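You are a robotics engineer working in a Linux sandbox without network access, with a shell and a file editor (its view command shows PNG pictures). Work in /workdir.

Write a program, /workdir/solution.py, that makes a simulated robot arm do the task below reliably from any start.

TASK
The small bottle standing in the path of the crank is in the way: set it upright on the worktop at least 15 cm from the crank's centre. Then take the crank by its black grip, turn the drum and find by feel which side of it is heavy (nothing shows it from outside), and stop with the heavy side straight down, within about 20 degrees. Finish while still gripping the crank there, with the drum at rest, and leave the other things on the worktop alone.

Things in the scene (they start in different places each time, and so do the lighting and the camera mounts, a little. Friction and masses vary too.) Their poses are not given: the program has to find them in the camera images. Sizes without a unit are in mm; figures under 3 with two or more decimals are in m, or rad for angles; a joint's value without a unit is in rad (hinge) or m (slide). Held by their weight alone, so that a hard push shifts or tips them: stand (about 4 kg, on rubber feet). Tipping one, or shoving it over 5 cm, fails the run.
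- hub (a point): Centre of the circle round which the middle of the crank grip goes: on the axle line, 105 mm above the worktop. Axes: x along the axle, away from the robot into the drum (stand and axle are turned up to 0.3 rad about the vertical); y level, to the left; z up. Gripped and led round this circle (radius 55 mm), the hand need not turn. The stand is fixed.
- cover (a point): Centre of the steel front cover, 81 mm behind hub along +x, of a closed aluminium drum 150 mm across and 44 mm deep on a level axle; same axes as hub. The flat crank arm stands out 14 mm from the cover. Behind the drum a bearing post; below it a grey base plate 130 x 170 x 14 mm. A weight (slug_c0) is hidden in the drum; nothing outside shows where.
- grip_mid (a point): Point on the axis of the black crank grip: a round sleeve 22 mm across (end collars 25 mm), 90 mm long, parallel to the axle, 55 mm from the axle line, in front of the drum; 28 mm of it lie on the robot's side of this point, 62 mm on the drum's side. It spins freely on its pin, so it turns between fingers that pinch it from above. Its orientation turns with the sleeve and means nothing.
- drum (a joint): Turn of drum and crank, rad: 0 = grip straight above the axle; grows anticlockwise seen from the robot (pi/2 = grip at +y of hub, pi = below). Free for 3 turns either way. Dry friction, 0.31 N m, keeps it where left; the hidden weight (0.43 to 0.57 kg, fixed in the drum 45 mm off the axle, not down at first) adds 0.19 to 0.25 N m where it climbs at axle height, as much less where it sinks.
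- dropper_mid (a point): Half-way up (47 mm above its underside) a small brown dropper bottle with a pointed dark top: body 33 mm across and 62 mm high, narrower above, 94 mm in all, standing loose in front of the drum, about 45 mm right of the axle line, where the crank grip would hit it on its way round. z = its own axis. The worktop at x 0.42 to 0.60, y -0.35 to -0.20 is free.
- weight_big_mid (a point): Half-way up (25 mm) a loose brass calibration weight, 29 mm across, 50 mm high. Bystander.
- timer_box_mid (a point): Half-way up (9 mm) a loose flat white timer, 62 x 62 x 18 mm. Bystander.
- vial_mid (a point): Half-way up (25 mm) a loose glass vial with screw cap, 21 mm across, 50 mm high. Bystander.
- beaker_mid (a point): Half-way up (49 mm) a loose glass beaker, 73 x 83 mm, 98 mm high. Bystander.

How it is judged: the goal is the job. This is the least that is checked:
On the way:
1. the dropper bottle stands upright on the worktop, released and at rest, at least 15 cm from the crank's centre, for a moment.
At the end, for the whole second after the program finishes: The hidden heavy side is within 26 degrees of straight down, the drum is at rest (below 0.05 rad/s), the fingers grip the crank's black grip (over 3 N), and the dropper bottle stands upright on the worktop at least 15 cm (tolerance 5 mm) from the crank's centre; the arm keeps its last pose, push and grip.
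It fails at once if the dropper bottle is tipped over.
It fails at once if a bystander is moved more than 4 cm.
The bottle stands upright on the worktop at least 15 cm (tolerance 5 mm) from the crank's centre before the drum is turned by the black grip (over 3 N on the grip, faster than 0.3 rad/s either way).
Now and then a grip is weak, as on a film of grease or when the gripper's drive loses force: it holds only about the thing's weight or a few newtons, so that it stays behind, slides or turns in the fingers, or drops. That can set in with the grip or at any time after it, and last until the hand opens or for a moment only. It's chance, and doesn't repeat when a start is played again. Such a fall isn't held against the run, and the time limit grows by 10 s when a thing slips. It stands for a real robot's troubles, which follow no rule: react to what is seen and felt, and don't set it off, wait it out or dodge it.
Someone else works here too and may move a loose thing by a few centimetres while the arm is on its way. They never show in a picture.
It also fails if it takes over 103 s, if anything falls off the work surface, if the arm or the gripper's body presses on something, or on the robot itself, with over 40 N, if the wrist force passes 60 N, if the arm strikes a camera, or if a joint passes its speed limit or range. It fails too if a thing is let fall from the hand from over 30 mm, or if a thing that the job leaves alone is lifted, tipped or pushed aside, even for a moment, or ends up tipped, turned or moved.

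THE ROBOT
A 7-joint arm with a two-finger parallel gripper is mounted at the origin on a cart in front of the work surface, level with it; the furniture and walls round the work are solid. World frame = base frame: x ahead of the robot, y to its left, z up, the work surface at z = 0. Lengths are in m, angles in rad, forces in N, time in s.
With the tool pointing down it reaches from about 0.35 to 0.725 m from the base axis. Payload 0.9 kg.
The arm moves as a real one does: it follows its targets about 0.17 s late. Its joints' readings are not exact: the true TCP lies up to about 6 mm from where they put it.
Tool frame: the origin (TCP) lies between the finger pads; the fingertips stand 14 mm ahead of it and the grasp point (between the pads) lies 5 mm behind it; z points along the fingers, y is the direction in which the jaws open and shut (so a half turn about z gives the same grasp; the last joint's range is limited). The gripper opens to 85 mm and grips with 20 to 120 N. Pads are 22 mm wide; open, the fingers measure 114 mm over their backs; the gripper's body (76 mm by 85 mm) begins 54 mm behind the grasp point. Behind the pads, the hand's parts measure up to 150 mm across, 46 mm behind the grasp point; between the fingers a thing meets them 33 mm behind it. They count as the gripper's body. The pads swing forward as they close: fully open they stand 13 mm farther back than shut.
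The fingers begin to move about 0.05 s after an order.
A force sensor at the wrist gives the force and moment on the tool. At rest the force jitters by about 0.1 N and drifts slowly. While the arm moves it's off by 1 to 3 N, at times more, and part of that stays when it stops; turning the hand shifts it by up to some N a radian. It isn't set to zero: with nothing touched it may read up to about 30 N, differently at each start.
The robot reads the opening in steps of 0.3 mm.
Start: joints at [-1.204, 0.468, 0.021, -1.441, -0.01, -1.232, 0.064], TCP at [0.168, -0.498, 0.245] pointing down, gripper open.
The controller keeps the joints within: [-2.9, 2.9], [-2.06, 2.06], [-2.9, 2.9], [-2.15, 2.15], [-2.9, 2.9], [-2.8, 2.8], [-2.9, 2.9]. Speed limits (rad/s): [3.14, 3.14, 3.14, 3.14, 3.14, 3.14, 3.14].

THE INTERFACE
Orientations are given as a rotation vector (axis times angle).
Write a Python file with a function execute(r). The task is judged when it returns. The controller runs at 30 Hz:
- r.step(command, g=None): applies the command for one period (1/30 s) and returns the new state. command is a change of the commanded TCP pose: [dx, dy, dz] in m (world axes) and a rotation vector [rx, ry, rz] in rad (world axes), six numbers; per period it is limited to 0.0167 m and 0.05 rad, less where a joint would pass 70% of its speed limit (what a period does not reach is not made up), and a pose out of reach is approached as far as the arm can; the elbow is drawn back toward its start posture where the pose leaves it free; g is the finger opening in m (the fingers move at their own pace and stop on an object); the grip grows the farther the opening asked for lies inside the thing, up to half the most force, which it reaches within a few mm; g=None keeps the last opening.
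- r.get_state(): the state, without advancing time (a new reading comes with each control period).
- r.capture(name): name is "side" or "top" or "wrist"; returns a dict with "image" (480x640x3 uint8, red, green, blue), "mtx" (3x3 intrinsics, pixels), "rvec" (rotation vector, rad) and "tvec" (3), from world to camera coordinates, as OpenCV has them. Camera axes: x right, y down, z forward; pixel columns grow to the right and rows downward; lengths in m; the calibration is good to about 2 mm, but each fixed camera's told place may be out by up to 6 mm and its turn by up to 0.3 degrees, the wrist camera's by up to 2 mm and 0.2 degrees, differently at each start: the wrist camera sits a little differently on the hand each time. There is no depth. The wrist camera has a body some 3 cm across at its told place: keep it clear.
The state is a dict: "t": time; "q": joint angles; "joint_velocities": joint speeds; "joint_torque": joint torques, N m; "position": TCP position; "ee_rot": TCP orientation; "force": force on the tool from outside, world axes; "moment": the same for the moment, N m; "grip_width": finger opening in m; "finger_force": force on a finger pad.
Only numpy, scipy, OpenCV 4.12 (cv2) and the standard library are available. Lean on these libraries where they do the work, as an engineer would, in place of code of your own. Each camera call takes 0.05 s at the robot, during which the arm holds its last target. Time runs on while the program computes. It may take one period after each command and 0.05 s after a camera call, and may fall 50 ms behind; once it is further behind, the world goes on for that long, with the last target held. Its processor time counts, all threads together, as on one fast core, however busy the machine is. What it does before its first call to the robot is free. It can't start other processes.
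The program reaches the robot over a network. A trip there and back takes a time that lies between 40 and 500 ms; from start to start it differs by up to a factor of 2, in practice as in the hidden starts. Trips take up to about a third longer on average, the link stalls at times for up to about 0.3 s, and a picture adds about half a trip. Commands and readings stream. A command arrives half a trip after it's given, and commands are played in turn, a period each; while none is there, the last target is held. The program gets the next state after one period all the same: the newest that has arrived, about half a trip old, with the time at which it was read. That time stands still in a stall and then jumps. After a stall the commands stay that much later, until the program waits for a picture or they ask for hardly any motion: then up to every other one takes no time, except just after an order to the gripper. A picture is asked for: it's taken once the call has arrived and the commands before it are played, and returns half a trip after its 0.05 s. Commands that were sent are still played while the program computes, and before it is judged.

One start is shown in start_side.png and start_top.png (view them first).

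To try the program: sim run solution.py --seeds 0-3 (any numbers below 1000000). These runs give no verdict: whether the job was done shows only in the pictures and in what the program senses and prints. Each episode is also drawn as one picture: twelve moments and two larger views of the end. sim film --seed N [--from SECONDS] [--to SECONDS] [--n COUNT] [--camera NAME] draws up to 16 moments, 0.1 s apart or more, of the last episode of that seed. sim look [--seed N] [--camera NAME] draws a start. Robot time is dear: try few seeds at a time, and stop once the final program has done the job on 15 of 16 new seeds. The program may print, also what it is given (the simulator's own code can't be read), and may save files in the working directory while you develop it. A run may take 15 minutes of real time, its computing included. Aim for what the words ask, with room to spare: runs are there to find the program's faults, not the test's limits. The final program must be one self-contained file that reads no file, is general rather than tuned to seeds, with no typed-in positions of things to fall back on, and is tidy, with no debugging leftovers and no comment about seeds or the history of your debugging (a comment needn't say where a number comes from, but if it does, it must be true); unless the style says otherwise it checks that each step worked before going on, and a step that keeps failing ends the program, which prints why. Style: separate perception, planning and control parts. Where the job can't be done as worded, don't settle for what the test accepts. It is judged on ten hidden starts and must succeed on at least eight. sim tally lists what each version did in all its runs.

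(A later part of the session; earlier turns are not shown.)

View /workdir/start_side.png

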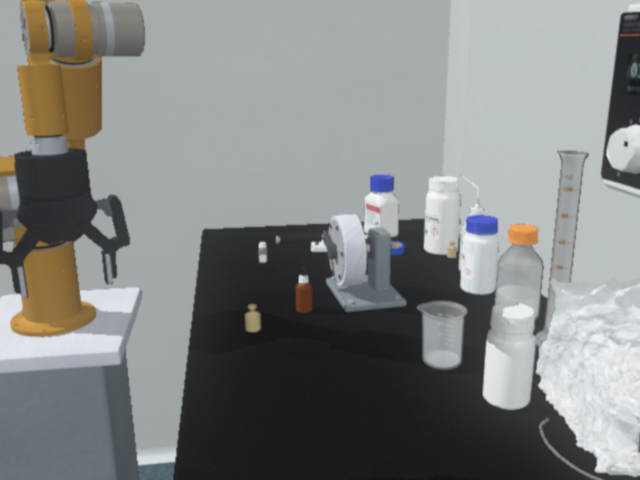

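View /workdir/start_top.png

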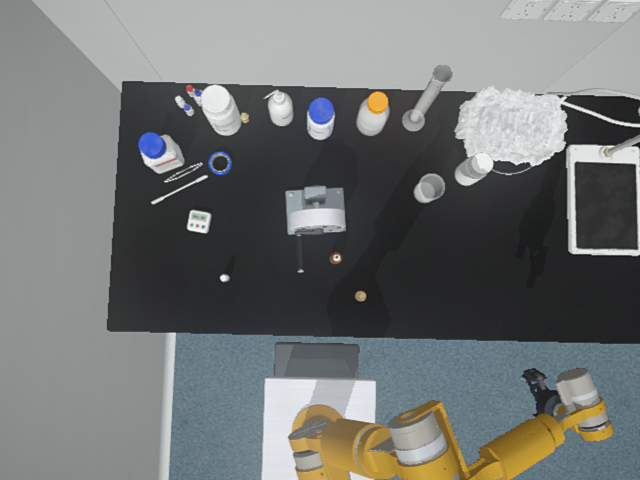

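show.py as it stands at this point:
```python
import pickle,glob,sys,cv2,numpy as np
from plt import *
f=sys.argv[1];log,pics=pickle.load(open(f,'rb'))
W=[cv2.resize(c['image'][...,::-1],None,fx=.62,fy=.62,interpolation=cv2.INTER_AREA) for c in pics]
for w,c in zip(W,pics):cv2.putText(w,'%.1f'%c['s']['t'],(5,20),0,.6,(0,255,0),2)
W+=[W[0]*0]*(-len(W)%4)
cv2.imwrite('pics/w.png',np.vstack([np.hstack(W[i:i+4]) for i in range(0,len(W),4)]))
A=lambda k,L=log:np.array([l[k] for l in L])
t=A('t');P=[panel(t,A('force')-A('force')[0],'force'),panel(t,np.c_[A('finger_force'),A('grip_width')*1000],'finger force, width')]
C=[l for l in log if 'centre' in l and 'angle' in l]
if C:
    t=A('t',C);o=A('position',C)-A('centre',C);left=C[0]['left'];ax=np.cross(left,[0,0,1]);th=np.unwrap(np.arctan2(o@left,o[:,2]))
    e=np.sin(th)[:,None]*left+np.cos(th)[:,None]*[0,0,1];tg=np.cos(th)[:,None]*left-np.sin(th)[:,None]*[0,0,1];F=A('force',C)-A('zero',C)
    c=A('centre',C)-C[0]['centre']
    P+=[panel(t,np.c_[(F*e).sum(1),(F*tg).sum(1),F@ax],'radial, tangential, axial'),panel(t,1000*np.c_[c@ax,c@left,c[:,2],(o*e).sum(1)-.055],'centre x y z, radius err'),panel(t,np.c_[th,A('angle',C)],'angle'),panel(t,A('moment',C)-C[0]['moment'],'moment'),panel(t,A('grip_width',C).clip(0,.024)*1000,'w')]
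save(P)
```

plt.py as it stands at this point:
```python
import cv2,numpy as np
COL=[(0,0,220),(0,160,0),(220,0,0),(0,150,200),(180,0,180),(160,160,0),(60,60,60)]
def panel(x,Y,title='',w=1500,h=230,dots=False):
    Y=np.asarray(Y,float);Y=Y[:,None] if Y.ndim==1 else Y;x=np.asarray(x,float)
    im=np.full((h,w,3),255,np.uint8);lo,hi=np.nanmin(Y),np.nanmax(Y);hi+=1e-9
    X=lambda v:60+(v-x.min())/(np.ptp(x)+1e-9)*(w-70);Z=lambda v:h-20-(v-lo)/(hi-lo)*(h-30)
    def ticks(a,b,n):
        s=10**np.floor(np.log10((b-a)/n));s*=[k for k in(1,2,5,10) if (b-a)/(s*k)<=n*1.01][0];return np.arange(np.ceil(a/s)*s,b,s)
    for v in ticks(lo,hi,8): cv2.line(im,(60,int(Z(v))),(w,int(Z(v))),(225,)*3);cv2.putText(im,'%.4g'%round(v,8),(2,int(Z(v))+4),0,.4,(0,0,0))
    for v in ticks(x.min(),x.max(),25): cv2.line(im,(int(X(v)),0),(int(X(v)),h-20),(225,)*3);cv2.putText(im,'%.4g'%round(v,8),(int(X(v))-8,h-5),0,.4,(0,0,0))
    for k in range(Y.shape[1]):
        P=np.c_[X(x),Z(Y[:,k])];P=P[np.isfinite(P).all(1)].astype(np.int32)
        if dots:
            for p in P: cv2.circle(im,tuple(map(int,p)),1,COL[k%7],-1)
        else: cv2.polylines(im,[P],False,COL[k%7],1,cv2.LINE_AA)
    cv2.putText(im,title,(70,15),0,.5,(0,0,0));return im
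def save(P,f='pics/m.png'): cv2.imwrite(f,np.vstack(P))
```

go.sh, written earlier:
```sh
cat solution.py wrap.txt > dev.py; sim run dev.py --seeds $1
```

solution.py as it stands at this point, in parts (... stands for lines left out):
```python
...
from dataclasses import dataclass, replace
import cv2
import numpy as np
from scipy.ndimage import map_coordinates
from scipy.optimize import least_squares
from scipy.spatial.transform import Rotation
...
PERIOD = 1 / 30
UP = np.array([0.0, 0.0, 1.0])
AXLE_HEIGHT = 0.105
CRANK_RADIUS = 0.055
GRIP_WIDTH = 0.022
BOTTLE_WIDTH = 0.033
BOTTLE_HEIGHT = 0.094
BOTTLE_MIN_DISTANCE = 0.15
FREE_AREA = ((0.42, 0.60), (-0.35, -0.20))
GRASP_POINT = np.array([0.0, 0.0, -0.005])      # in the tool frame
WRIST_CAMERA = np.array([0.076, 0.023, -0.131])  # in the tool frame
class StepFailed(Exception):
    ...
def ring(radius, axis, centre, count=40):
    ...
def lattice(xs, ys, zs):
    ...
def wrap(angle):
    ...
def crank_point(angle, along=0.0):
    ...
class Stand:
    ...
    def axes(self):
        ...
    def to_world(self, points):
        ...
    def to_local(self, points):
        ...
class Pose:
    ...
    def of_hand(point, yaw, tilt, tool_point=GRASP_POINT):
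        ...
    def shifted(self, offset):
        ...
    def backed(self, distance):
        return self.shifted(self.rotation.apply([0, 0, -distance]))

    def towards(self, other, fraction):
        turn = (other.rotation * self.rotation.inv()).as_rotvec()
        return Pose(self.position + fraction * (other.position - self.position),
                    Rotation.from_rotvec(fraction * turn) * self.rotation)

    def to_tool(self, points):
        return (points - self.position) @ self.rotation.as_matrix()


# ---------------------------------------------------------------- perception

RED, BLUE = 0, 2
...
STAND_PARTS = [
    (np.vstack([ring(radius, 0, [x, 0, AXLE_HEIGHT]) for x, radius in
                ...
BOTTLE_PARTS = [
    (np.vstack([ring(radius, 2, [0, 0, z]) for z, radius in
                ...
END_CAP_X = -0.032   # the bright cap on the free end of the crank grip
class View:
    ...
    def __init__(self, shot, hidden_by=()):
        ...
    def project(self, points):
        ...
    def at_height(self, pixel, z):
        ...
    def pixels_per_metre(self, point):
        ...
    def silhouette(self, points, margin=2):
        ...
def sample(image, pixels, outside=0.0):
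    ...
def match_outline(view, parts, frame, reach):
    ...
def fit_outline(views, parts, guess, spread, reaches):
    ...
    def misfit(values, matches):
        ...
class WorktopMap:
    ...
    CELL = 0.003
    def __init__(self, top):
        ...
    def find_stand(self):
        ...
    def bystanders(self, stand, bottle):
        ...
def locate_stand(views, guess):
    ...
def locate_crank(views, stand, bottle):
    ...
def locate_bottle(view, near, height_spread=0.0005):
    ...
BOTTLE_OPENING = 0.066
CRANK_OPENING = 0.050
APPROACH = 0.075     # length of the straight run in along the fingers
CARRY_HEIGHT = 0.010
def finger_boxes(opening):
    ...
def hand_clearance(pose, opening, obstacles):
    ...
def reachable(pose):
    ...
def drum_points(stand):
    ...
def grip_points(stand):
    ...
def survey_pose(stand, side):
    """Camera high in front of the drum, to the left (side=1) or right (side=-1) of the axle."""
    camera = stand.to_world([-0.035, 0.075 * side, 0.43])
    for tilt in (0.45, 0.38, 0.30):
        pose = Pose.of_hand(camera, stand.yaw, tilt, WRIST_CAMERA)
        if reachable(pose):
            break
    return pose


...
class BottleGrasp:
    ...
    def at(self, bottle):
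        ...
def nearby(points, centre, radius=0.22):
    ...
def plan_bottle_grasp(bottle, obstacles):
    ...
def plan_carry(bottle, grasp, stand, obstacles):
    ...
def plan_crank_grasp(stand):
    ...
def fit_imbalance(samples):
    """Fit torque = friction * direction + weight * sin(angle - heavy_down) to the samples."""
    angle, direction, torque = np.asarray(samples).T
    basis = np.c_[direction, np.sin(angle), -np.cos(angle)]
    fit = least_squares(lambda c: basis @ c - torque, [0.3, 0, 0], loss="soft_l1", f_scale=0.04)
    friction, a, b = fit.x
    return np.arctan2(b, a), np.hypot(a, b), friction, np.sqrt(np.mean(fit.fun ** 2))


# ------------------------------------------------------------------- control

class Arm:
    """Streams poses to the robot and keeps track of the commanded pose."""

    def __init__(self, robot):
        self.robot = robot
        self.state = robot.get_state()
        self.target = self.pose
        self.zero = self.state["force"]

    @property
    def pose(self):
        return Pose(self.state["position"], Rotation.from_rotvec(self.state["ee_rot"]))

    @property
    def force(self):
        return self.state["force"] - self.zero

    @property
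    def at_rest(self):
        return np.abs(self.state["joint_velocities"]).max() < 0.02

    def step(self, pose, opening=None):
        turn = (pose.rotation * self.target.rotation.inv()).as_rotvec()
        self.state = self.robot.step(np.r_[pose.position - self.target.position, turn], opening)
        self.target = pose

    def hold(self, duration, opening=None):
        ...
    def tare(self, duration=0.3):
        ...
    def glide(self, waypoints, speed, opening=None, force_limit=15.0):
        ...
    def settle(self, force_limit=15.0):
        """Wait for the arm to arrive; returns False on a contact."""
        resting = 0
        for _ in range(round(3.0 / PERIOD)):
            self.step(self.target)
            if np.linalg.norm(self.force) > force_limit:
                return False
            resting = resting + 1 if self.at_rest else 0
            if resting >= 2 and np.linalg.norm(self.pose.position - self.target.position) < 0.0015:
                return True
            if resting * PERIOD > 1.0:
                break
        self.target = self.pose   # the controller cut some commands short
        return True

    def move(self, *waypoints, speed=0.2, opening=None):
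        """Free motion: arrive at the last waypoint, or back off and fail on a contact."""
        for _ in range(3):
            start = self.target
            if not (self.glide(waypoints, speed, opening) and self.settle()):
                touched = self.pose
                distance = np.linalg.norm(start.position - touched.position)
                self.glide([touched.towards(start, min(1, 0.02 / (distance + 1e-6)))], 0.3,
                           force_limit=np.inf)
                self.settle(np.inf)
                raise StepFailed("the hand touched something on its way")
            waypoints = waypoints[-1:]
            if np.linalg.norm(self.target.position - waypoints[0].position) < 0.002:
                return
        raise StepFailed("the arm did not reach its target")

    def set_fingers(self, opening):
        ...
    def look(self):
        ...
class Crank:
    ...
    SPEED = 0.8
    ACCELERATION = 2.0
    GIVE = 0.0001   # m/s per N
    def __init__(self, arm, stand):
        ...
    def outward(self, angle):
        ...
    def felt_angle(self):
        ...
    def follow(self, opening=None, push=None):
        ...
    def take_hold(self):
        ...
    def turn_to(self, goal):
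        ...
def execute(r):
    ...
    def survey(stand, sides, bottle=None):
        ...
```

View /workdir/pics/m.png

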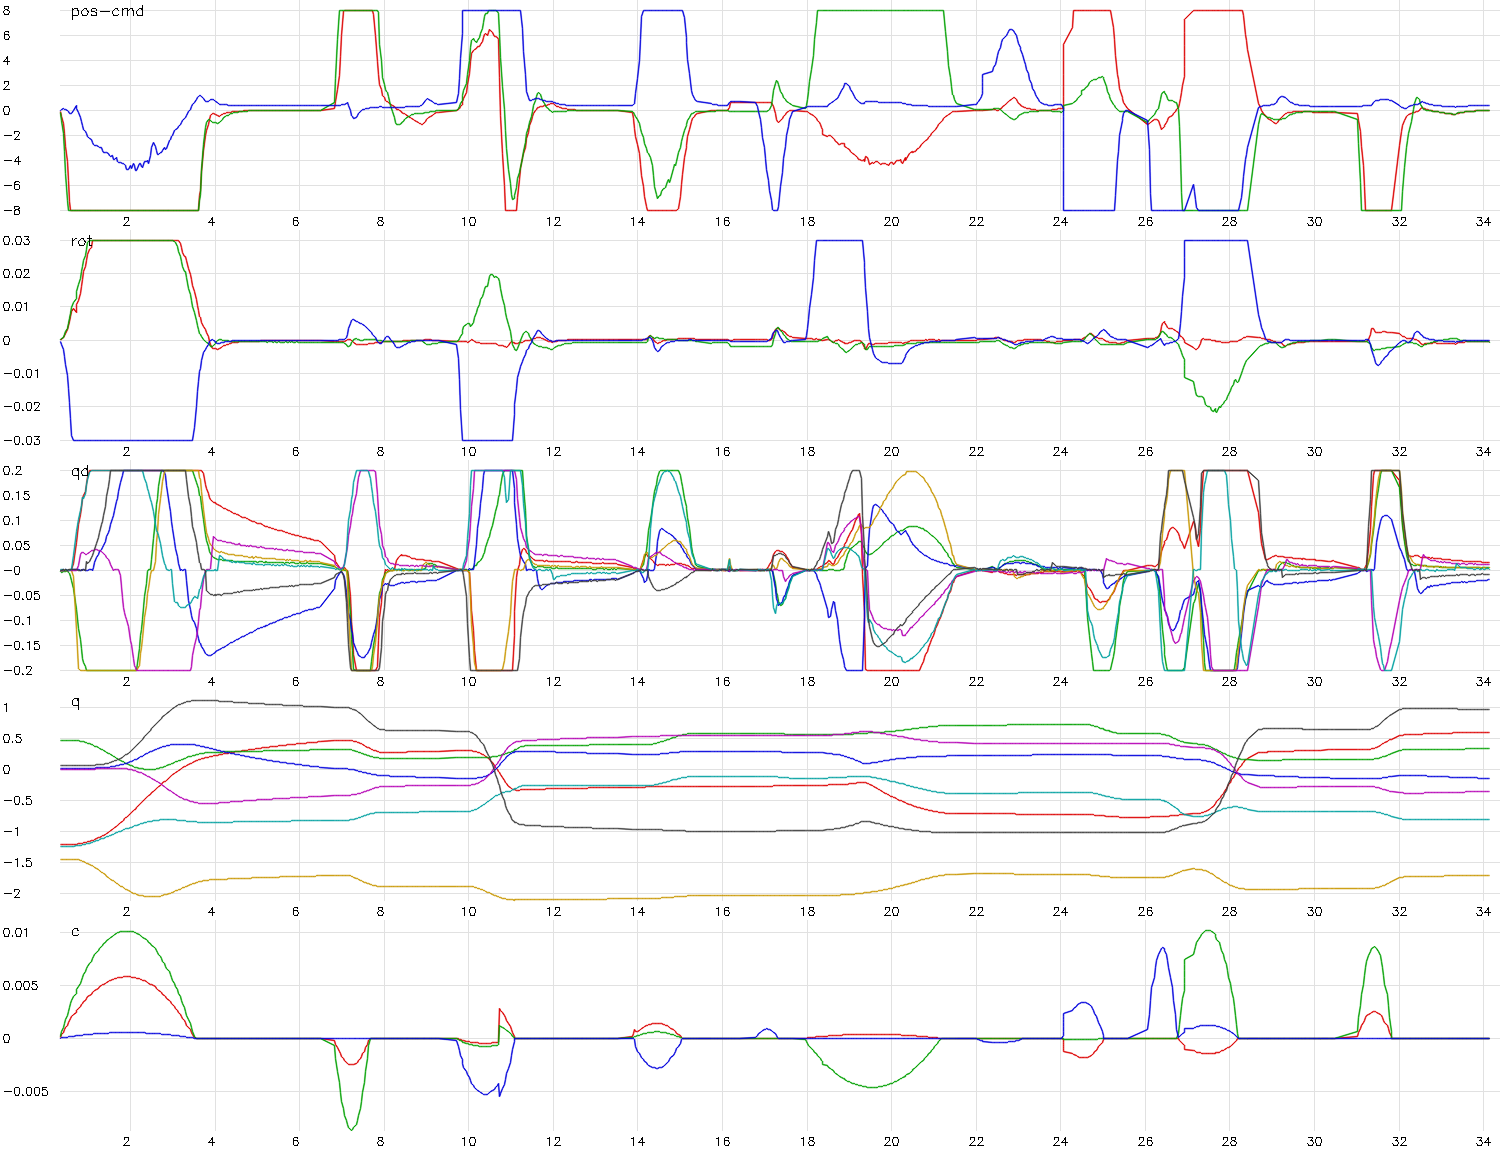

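```bash
cd /workdir; python3 - <<'E'
s=open('solution.py').read()
a=s.index("    @property\n    def at_rest");b=s.index("    def step(self, pose")
s=s[:a]+s[b:]
a=s.index("        resting = 0\n");b=s.index("        self.target = self.pose   #")
s=s[:a]+'''        arrived = 0
        for _ in range(round(2.0 / PERIOD)):
            self.step(self.target)
            if np.linalg.norm(self.force) > force_limit:
                return False
            arrived = arrived + 1 if self.pose.is_near(self.target) else 0
            if arrived == 3:
                return True
'''+s[b:]
s=s.replace('''    def to_tool(''','''    def is_near(self, other):
        return (np.linalg.norm(self.position - other.position) < 0.0015
                and (self.rotation * other.rotation.inv()).magnitude() < 0.008)

    def to_tool(''')
s=s.replace("np.linalg.norm(self.target.position - waypoints[0].position) < 0.002","self.target.is_near(waypoints[0])")
a=s.index("    camera = stand.to_world([-0.035");b=s.index("        if reachable(pose):\n            break")
s=s[:a]+'''    for height in (0.43, 0.45, 0.47, 0.49):
        camera = stand.to_world([-0.058, 0.075 * side, height])
        pose = Pose.of_hand(camera, stand.yaw, 0.42, WRIST_CAMERA)
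'''+s[b:]
open('solution.py','w').write(s)
E
sh go.sh 0; python3 show.py $(ls -t data/r_*|head -1)
```

View /workdir/pics/w.png

View /workdir/pics/m.png

```text
seed 0: ran (59.15 s, 0.27 s of it while the program computed)
  peaks (forces smoothed over 0.04 s; joint_speed as a share of its limit): {'wrist_N': 21.23, 'joint_speed': 0.65}
  printed:
    coarse Stand(origin=array([0.55545224, 0.04168979, 0.        ]), yaw=np.float64(-0.28), crank=0.0)
    bottle [ 0.5338  0.0072 -0.0019] 0.9
    stand Stand(origin=array([ 0.543147  ,  0.04385961, -0.00186733]), yaw=np.float64(-0.2867945686843895), crank=np.float64(1.0122909661567112)) 6.0583
    grasp BottleGrasp(yaw=np.float64(0.4), tilt=0.5) 0.02879919226736392
    bottle [ 0.5357  0.0075 -0.002 ] 0.9
    carry (np.float64(0.029721284510891944), array([ 0.56      , -0.29      , -0.00199369]))
    bottle [ 0.5362  0.0067 -0.0018] 0.78
    bottle [ 0.5368  0.0075 -0.0014] 0.8
    bottle [0.5361 0.0079 0.0078] 0.81
    bottle [ 0.5605 -0.2898  0.0084] 0.81
    bottle [ 0.5599 -0.2895 -0.0021] 0.9
    stand Stand(origin=array([ 0.54316429,  0.04397739, -0.00196473]), yaw=np.float64(-0.2877393843962202), crank=np.float64(1.0210176124166832)) 26.025
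    (np.float64(2.278015856619882), np.float64(0.23652082175066033), np.float64(0.31257634215263896), np.float64(0.02448699368045288))
    (np.float64(2.3537923890683956), np.float64(0.3021245834404136), np.float64(0.3526378499991559), np.float64(0.0649157743944094))
    57.7167
    data/r_216275017.pkl
seed 0 drawn, picture: /workdir/pics/film_6_0.png
1 run
```

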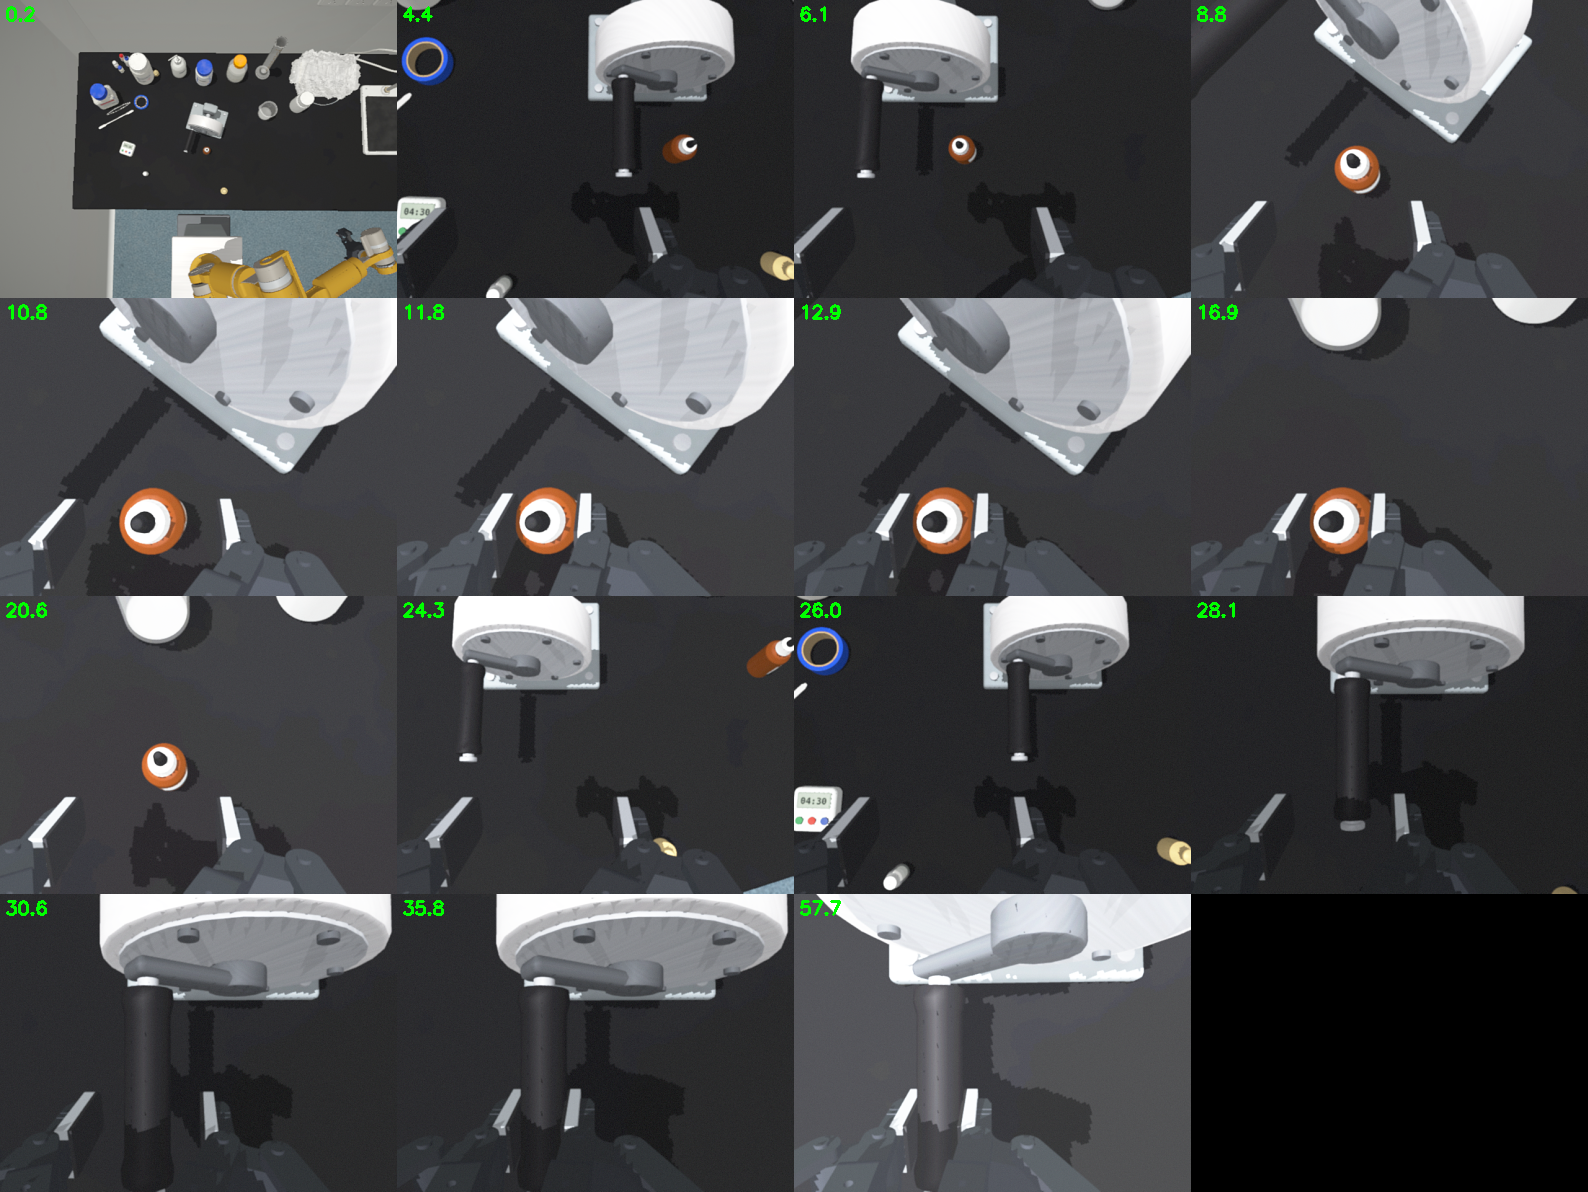

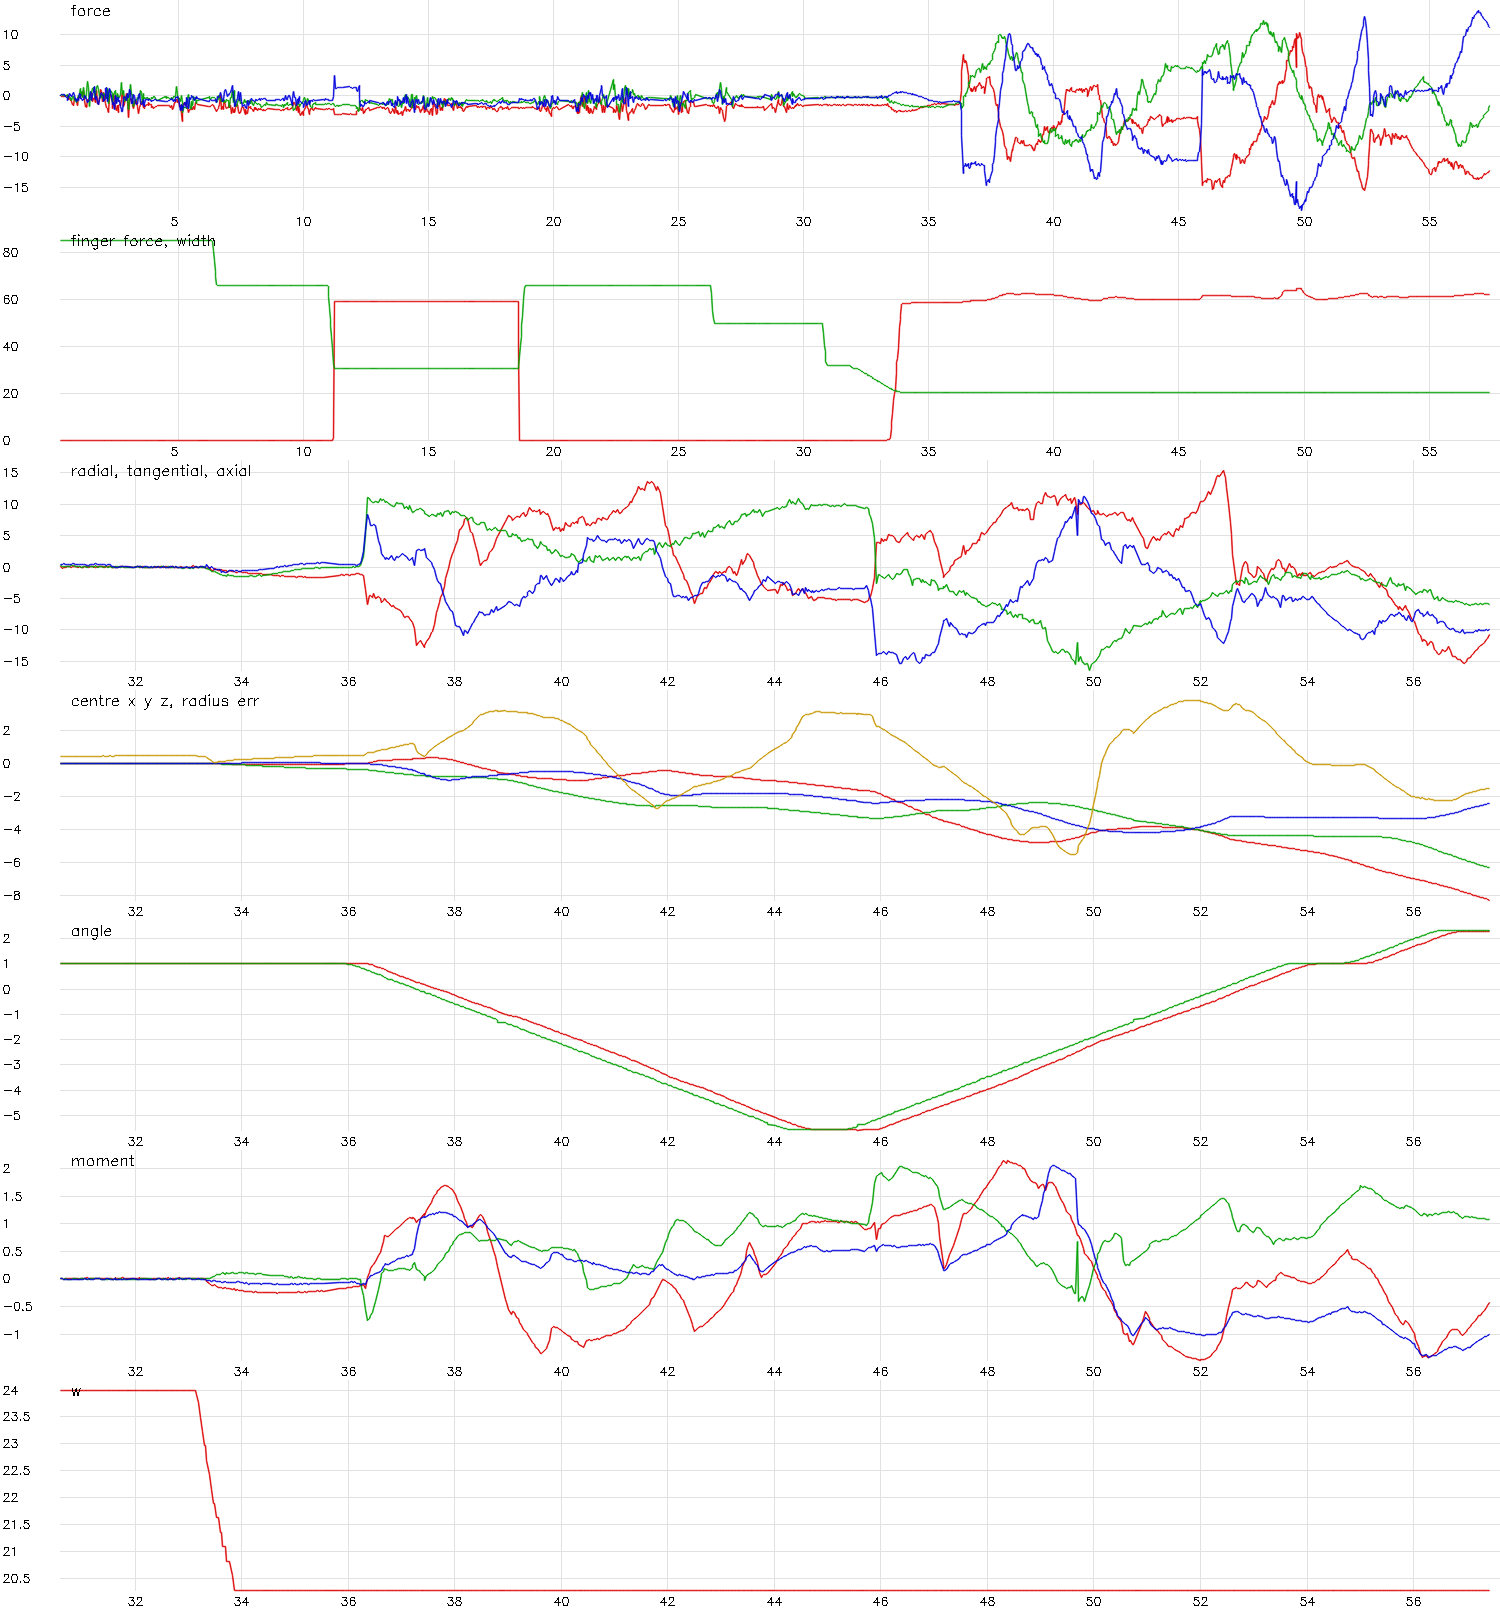

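```bash
cd /workdir; cat > an7.py <<'E'
import pickle,sys,numpy as np
from plt import *
from scipy.spatial.transform import Rotation as R
log,pics=pickle.load(open(sys.argv[1],'rb'))
C=[l for l in log if 'centre' in l and 'angle' in l]
A=lambda k,L=C:np.array([l[k] for l in L])
t=A('t');left=C[0]['left'];ax=np.cross(left,[0,0,1]);B=np.array([ax,left,[0,0,1]])
o=(A('position')-C[0]['centre'])@B.T*1000;F=(A('force')-A('zero'))@B.T
th=np.unwrap(np.arctan2(o[:,1],o[:,2]))
rot=(R.from_rotvec(A('ee_rot'))*R.from_rotvec(C[0]['ee_rot']).inv()).as_rotvec()@B.T
save([panel(t,np.c_[o[:,0],np.hypot(o[:,1],o[:,2])-55],'x, radius about first centre'),panel(t,F,'F'),panel(t,rot,'rot'),panel(t,(A('moment')-C[0]['moment'])@B.T,'M'),panel(t,th,'th'),panel(t,A('joint_velocities'),'qd'),panel(t,A('joint_torque')-C[0]['joint_torque'],'tau')])
E
python3 an7.py $(ls -t data/r_*|head -1); sim film --seed 0 --from 34 --to 58 --n 12 --camera side
```

View /workdir/pics/m.png

```text
picture: /workdir/pics/part_0_0.png
```

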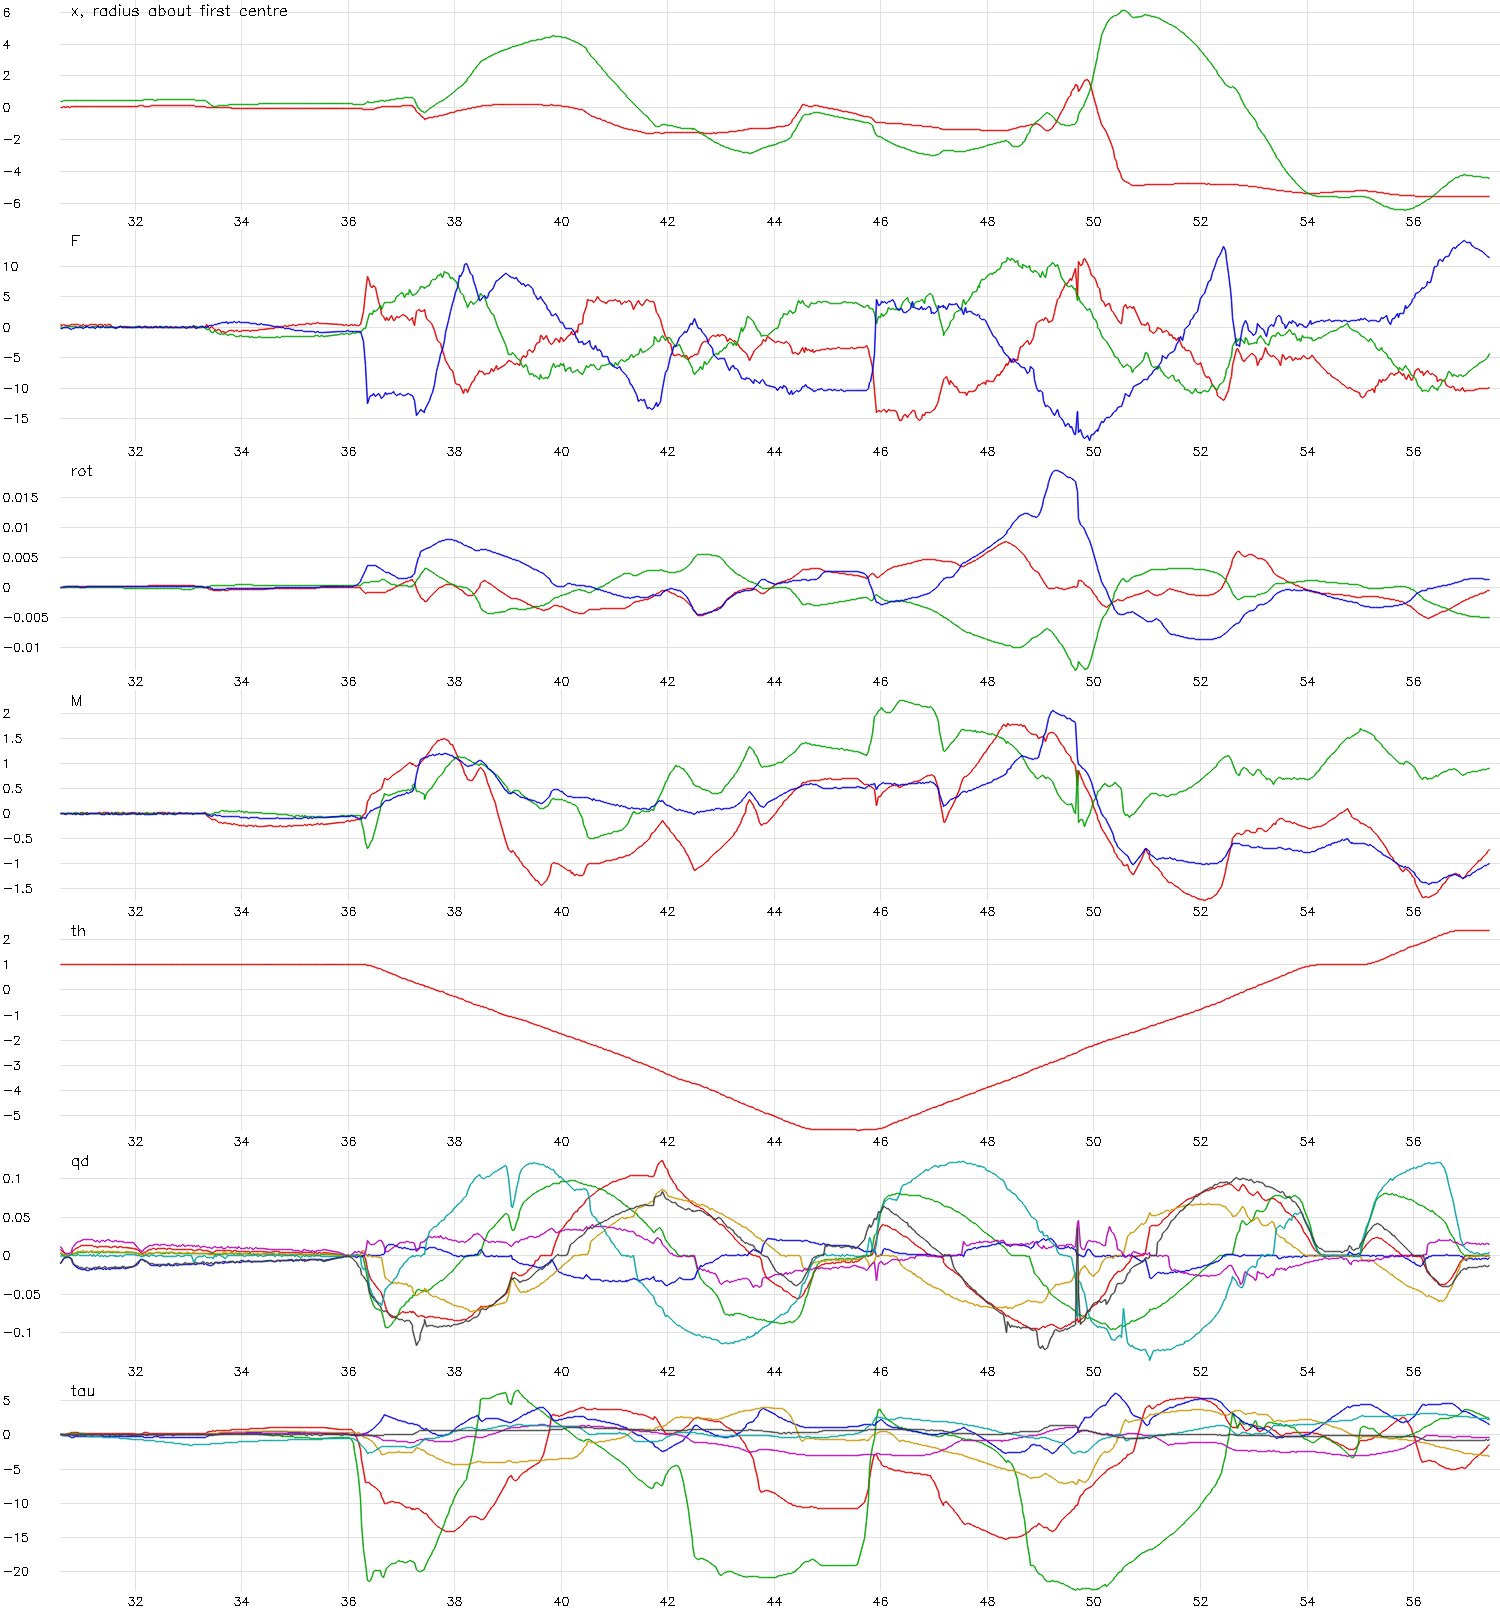

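```bash
cd /workdir; cat > an8.py <<'E'
import pickle,sys,numpy as np
from plt import *
from scipy.spatial.transform import Rotation as R
np.set_printoptions(precision=2,suppress=True,linewidth=150)
log,pics=pickle.load(open(sys.argv[1],'rb'))
C=[l for l in log if 'centre' in l and 'angle' in l]
A=lambda k,L=C:np.array([l[k] for l in L])
t=A('t');left=C[0]['left'];ax=np.cross(left,[0,0,1]);B=np.array([ax,left,[0,0,1]])
o=(A('position')-C[0]['centre'])@B.T*1000;F=(A('force')-A('zero'))@B.T;T=(A('target')-C[0]['centre'])@B.T*1000;c=(A('centre')-C[0]['centre'])@B.T*1000
for i in range(0,len(t),10):print('%.2f'%t[i],o[i],T[i],o[i]-T[i],F[i],c[i])
E
python3 an8.py $(ls -t data/r_*|head -1)
```

```text
30.59 [ 0.05 46.73 29.78] [-0.   46.9  28.74] [ 0.05 -0.16  1.04] [ 0.49  0.16 -0.17] [0. 0. 0.]
30.93 [ 0.07 46.75 29.81] [-0.   46.9  28.74] [ 0.07 -0.14  1.07] [ 0.41  0.05 -0.05] [0. 0. 0.]
31.25 [ 0.08 46.77 29.81] [-0.   46.9  28.74] [ 0.08 -0.12  1.07] [ 0.51  0.12 -0.2 ] [0. 0. 0.]
31.60 [ 0.1  46.78 29.81] [-0.   46.9  28.74] [ 0.1  -0.12  1.08] [ 0.05 -0.05 -0.03] [ 0. -0.  0.]
31.82 [ 0.1  46.79 29.82] [ 0.   46.9  28.74] [ 0.1  -0.11  1.08] [0.11 0.04 0.04] [0. 0. 0.]
32.27 [ 0.11 46.82 29.82] [ 0.   46.9  28.74] [ 0.11 -0.08  1.08] [-0.06 -0.06  0.04] [0. 0. 0.]
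32.60 [ 0.14 46.82 29.82] [ 0.   46.9  28.74] [ 0.13 -0.08  1.08] [-0.07 -0.02  0.11] [0. 0. 0.]
32.94 [ 0.15 46.83 29.83] [ 0.   46.9  28.74] [ 0.15 -0.07  1.09] [-0.1  -0.02  0.03] [0. 0. 0.]
33.27 [ 0.07 46.75 29.8 ] [ 0.   46.9  28.74] [ 0.07 -0.15  1.06] [ 0.07 -0.03  0.06] [0. 0. 0.]
33.60 [ 0.03 46.39 29.79] [ 0.   46.88 28.75] [ 0.02 -0.5   1.04] [-0.44 -1.1   0.6 ] [-0.   -0.01  0.01]
33.92 [-0.03 46.52 29.78] [-0.02 46.84 28.77] [-0.01 -0.33  1.  ] [-0.6  -1.49  0.86] [-0.02 -0.06  0.04]
34.26 [-0.03 46.53 29.77] [-0.04 46.79 28.8 ] [ 0.01 -0.27  0.97] [-0.55 -1.66  0.67] [-0.04 -0.11  0.06]
34.60 [-0.03 46.53 29.8 ] [-0.05 46.74 28.82] [ 0.02 -0.21  0.98] [-0.15 -1.68  0.17] [-0.06 -0.16  0.08]
34.93 [-0.04 46.53 29.82] [-0.05 46.69 28.82] [ 0.02 -0.16  1.01] [ 0.33 -1.48 -0.36] [-0.05 -0.21  0.08]
35.26 [-0.04 46.53 29.84] [-0.04 46.64 28.8 ] [-0.01 -0.11  1.04] [ 0.62 -1.54 -0.66] [-0.04 -0.26  0.06]
35.87 [-0.05 46.51 29.84] [-0.02 46.52 28.88] [-0.03 -0.02  0.96] [ 0.46 -1.08 -0.64] [-0.02 -0.31  0.04]
36.23 [-0.05 46.47 29.84] [-0.01 41.85 35.3 ] [-0.04  4.62 -5.46] [ 0.53 -0.82 -0.75] [-0.   -0.34  0.02]
36.57 [-0.01 42.2  35.94] [ 0.15 30.97 45.11] [-0.16 11.22 -9.17] [  4.23   3.09 -10.83] [ 0.17 -0.44 -0.05]
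36.87 [ 0.1  31.29 45.89] [ 0.23 17.84 51.66] [-0.14 13.45 -5.77] [  1.11   4.25 -10.8 ] [ 0.24 -0.57 -0.19]
37.22 [ 0.1  17.65 52.76] [ 0.28  3.42 54.47] [-0.18 14.23 -1.71] [  1.34   5.27 -11.17] [ 0.29 -0.68 -0.41]
37.56 [-0.6   3.52 54.94] [  0.36 -11.27  53.24] [-0.95 14.79  1.69] [  0.67   7.62 -11.01] [ 0.36 -0.76 -0.78]
37.88 [-0.36 -9.07 54.96] [  0.3  -25.13  48.32] [-0.66 16.06  6.64] [-6.31  8.88  1.1 ] [ 0.28 -0.76 -0.99]
38.22 [ -0.09 -24.58  51.08] [  0.03 -37.29  40.25] [-0.12 12.72 10.82] [-10.2    3.94  10.44] [-0.01 -0.8  -0.87]
38.56 [  0.14 -36.98  44.72] [ -0.27 -46.91  29.32] [ 0.4   9.93 15.4 ] [-7.68  4.87  5.17] [-0.29 -0.87 -0.75]
38.81 [  0.2  -45.36  36.9 ] [ -0.5  -53.27  16.18] [ 0.7   7.92 20.73] [-6.97  0.1   7.65] [-0.53 -0.94 -0.68]
39.23 [  0.22 -54.05  23.57] [ -0.71 -56.06   1.91] [ 0.93  2.01 21.66] [-6.29 -5.27  7.5 ] [-0.73 -1.14 -0.56]
39.55 [  0.2  -58.44   9.88] [ -0.87 -55.04 -12.56] [ 1.06 -3.4  22.44] [-2.56 -8.18  4.53] [-0.88 -1.42 -0.47]
39.89 [  0.16 -59.24  -5.63] [ -0.94 -50.24 -26.25] [ 1.1  -9.   20.62] [-1.88 -6.58  2.19] [-0.95 -1.69 -0.45]
40.22 [  0.01 -55.91 -19.53] [ -1.   -41.93 -38.17] [  1.01 -13.97  18.64] [-1.12 -7.43 -0.43] [-1.   -1.89 -0.5 ]
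40.56 [ -0.48 -48.25 -32.67] [ -0.98 -30.8  -47.5 ] [  0.5  -17.45  14.83] [ 4.47 -6.12 -2.91] [-0.96 -2.11 -0.6 ]
40.88 [ -0.91 -38.16 -42.41] [ -0.83 -17.61 -53.56] [ -0.08 -20.55  11.15] [ 4.17 -6.18 -4.73] [-0.82 -2.29 -0.76]
41.22 [ -1.31 -24.94 -49.87] [ -0.69  -3.31 -55.97] [ -0.62 -21.63   6.1 ] [ 4.02 -5.47 -7.93] [-0.68 -2.45 -1.01]
41.56 [ -1.57  -9.74 -53.73] [ -0.56  11.09 -54.59] [ -1.01 -20.84   0.86] [  4.05  -4.01 -11.81] [-0.55 -2.56 -1.35]
41.86 [ -1.59   5.01 -53.64] [ -0.43  24.64 -49.54] [ -1.16 -19.63  -4.09] [  1.33  -1.86 -12.14] [-0.43 -2.56 -1.78]
42.23 [ -1.54  21.71 -49.16] [ -0.49  36.32 -40.89] [ -1.04 -14.61  -8.28] [-4.47 -2.89 -1.74] [-0.51 -2.52 -1.95]
42.56 [ -1.57  31.52 -43.27] [ -0.65  45.17 -29.22] [ -0.92 -13.64 -14.05] [-4.45 -7.1   0.06] [-0.67 -2.57 -1.87]
42.87 [ -1.58  40.96 -33.47] [ -0.75  50.6  -15.59] [ -0.83  -9.64 -17.88] [-1.35 -4.57 -4.38] [-0.75 -2.65 -1.8 ]
43.23 [ -1.49  49.33 -17.61] [-0.8  52.33 -1.06] [ -0.69  -3.   -16.56] [-2.34 -2.94 -6.2 ] [-0.81 -2.67 -1.79]
43.53 [-1.3  52.05 -3.33] [-0.9  50.2  13.41] [ -0.4    1.85 -16.74] [-5.37  1.53 -8.46] [-0.92 -2.65 -1.79]
43.88 [-1.28 51.2  11.93] [-1.02 44.3  26.8 ] [ -0.26   6.89 -14.86] [-1.52 -1.4  -9.56] [-1.03 -2.7  -1.79]
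44.23 [-1.12 46.03 26.2 ] [-1.09 35.78 37.37] [ -0.03  10.25 -11.18] [-2.27  2.05 -9.95] [-1.1  -2.8  -1.83]
44.56 [ 0.23 38.71 38.45] [-1.2  33.41 39.41] [ 1.43  5.3  -0.96] [-4.17  3.73 -9.65] [-1.22 -2.9  -1.91]
44.89 [ 0.07 35.33 41.69] [-1.33 33.31 39.3 ] [1.4  2.03 2.39] [ -3.6    4.15 -10.1 ] [-1.34 -3.01 -2.02]
45.23 [-0.16 35.06 41.63] [-1.45 33.2  39.18] [1.29 1.86 2.45] [ -3.32   3.95 -10.3 ] [-1.46 -3.12 -2.15]
45.56 [-0.4  34.84 41.5 ] [-1.56 37.03 35.22] [ 1.17 -2.19  6.29] [ -3.39   3.92 -10.3 ] [-1.58 -3.23 -2.28]
45.88 [-0.88 35.11 40.39] [-1.69 45.2  23.48] [  0.81 -10.09  16.91] [-10.43   2.28  -4.27] [-1.71 -3.34 -2.4 ]
46.23 [-1.   42.89 30.69] [-2.11 50.37  9.84] [ 1.11 -7.49 20.85] [-13.64   3.01   4.51] [-2.15 -3.25 -2.32]
46.55 [-1.07 49.23 17.76] [-2.58 51.82 -4.64] [ 1.51 -2.59 22.41] [-14.14   3.86   3.17] [-2.63 -3.11 -2.24]
46.89 [-1.18 51.95  3.13] [ -3.06  49.4  -19.  ] [ 1.89  2.55 22.12] [-14.03   5.32   3.37] [-3.11 -2.96 -2.2 ]
47.19 [-1.35 51.46 -9.52] [ -3.49  43.25 -32.2 ] [ 2.14  8.22 22.68] [-8.42 -0.93  3.37] [-3.52 -2.86 -2.2 ]
47.55 [ -1.35  46.6  -23.61] [ -3.8   33.72 -43.29] [ 2.45 12.88 19.68] [-10.68   4.57   2.08] [-3.84 -2.84 -2.21]
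47.86 [ -1.39  39.75 -34.3 ] [ -4.15  21.69 -51.52] [ 2.76 18.07 17.22] [-9.5   6.98  1.65] [-4.18 -2.75 -2.26]
48.23 [ -1.42  28.62 -44.44] [ -4.45   7.98 -56.36] [ 3.03 20.64 11.92] [-7.87  9.53 -3.01] [-4.48 -2.6  -2.41]
48.56 [ -1.25  16.06 -50.04] [ -4.67  -6.46 -57.5 ] [ 3.42 22.52  7.46] [-5.45 10.97 -5.89] [-4.69 -2.45 -2.67]
48.89 [ -1.02   0.44 -54.03] [ -4.79 -20.69 -54.79] [ 3.76 21.13  0.77] [-0.67  9.42 -8.57] [-4.79 -2.38 -2.96]
49.23 [ -1.26 -13.68 -52.73] [ -4.77 -33.73 -48.48] [ 3.5  20.05 -4.25] [  1.05  10.64 -13.94] [-4.76 -2.41 -3.31]
49.55 [  0.8  -27.46 -46.4 ] [ -4.62 -44.65 -38.97] [ 5.42 17.2  -7.43] [  8.     6.69 -16.53] [-4.59 -2.53 -3.65]
49.88 [  1.79 -41.49 -37.15] [ -4.32 -52.68 -26.89] [  6.11  11.19 -10.26] [ 10.47   2.77 -17.74] [-4.28 -2.74 -3.92]
50.21 [ -1.4  -53.46 -27.44] [ -4.05 -57.22 -13.08] [  2.65   3.76 -14.36] [  3.42  -2.16 -15.04] [-4.04 -2.99 -4.08]
50.55 [ -4.57 -59.37 -14.61] [ -3.96 -57.94   1.44] [ -0.6   -1.43 -16.05] [  3.22  -6.63 -12.07] [-3.96 -3.25 -4.16]
50.90 [ -4.88 -60.74   0.24] [ -3.86 -54.79  15.63] [ -1.02  -5.96 -15.39] [ 0.43 -5.73 -9.03] [-3.85 -3.51 -4.18]
51.23 [ -4.79 -58.91  14.23] [ -3.85 -47.9   28.47] [ -0.94 -11.01 -14.25] [-0.18 -6.44 -6.08] [-3.85 -3.64 -4.16]
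51.54 [ -4.77 -53.62  26.95] [ -3.88 -37.89  39.05] [ -0.9  -15.73 -12.1 ] [-2.1  -8.98 -2.85] [-3.88 -3.8  -4.09]
51.89 [ -4.77 -44.32  38.97] [ -3.98 -25.49  46.66] [ -0.79 -18.83  -7.69] [ -5.6  -10.33   2.18] [-3.99 -3.99 -3.93]
52.23 [ -4.78 -32.28  47.76] [ -4.19 -11.6   50.8 ] [ -0.59 -20.68  -3.04] [-9.61 -9.43  8.96] [-4.22 -4.19 -3.66]
52.56 [ -4.78 -16.2   53.92] [-4.55  2.85 51.26] [ -0.23 -19.04   2.66] [-8.62 -5.05  6.26] [-4.58 -4.36 -3.24]
52.88 [-4.89 -0.13 54.87] [-4.75 16.95 47.48] [ -0.14 -17.07   7.39] [-4.93 -2.17  0.51] [-4.77 -4.36 -3.22]
53.23 [-5.05 14.98 50.97] [-4.92 29.55 40.06] [ -0.13 -14.57  10.92] [-3.31 -2.61 -1.25] [-4.93 -4.37 -3.25]
53.55 [-5.21 28.04 42.94] [-5.08 39.59 29.8 ] [ -0.14 -11.54  13.14] [-4.56 -1.39  0.64] [-5.09 -4.37 -3.26]
53.88 [-5.33 37.73 32.8 ] [-5.24 42.52 25.47] [-0.09 -4.79  7.33] [-5.22 -2.28  0.52] [-5.26 -4.38 -3.27]
54.23 [-5.35 41.64 26.67] [-5.41 42.49 25.45] [ 0.06 -0.85  1.22] [-5.98 -1.65  0.98] [-5.43 -4.41 -3.29]
54.55 [-5.28 41.61 26.65] [-5.64 42.47 25.44] [ 0.36 -0.87  1.21] [-8.53 -0.5   1.05] [-5.67 -4.42 -3.3 ]
54.87 [-5.22 41.61 26.68] [-5.95 44.18 22.48] [ 0.73 -2.58  4.2 ] [-10.35  -0.54   1.13] [-5.99 -4.41 -3.29]
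55.23 [-5.25 43.44 23.18] [-6.31 48.96  9.95] [ 1.07 -5.52 13.23] [-10.06  -2.4    1.1 ] [-6.35 -4.42 -3.29]
55.57 [-5.41 47.69  9.83] [-6.62 50.49 -4.62] [ 1.21 -2.8  14.45] [-7.6  -5.15  0.44] [-6.65 -4.51 -3.33]
55.88 [-5.5  48.46 -3.58] [ -6.88  48.01 -19.09] [ 1.38  0.45 15.52] [-8.56 -6.53  3.14] [-6.91 -4.71 -3.36]
56.23 [ -5.58  45.73 -18.08] [ -7.14  41.71 -32.39] [ 1.56  4.02 14.31] [ -7.31 -10.31   6.8 ] [-7.17 -5.02 -3.31]
56.55 [ -5.58  40.04 -29.93] [ -7.4   34.84 -40.7 ] [ 1.83  5.2  10.76] [-8.73 -8.82 10.87] [-7.43 -5.41 -3.15]
56.88 [ -5.57  35.04 -36.7 ] [ -7.72  34.1  -40.82] [2.15 0.94 4.12] [-10.41  -7.67  13.76] [-7.75 -5.78 -2.88]
57.23 [ -5.57  34.68 -36.95] [ -8.06  33.73 -40.51] [2.5  0.95 3.56] [-9.99 -5.96 12.73] [-8.1  -6.15 -2.57]
```

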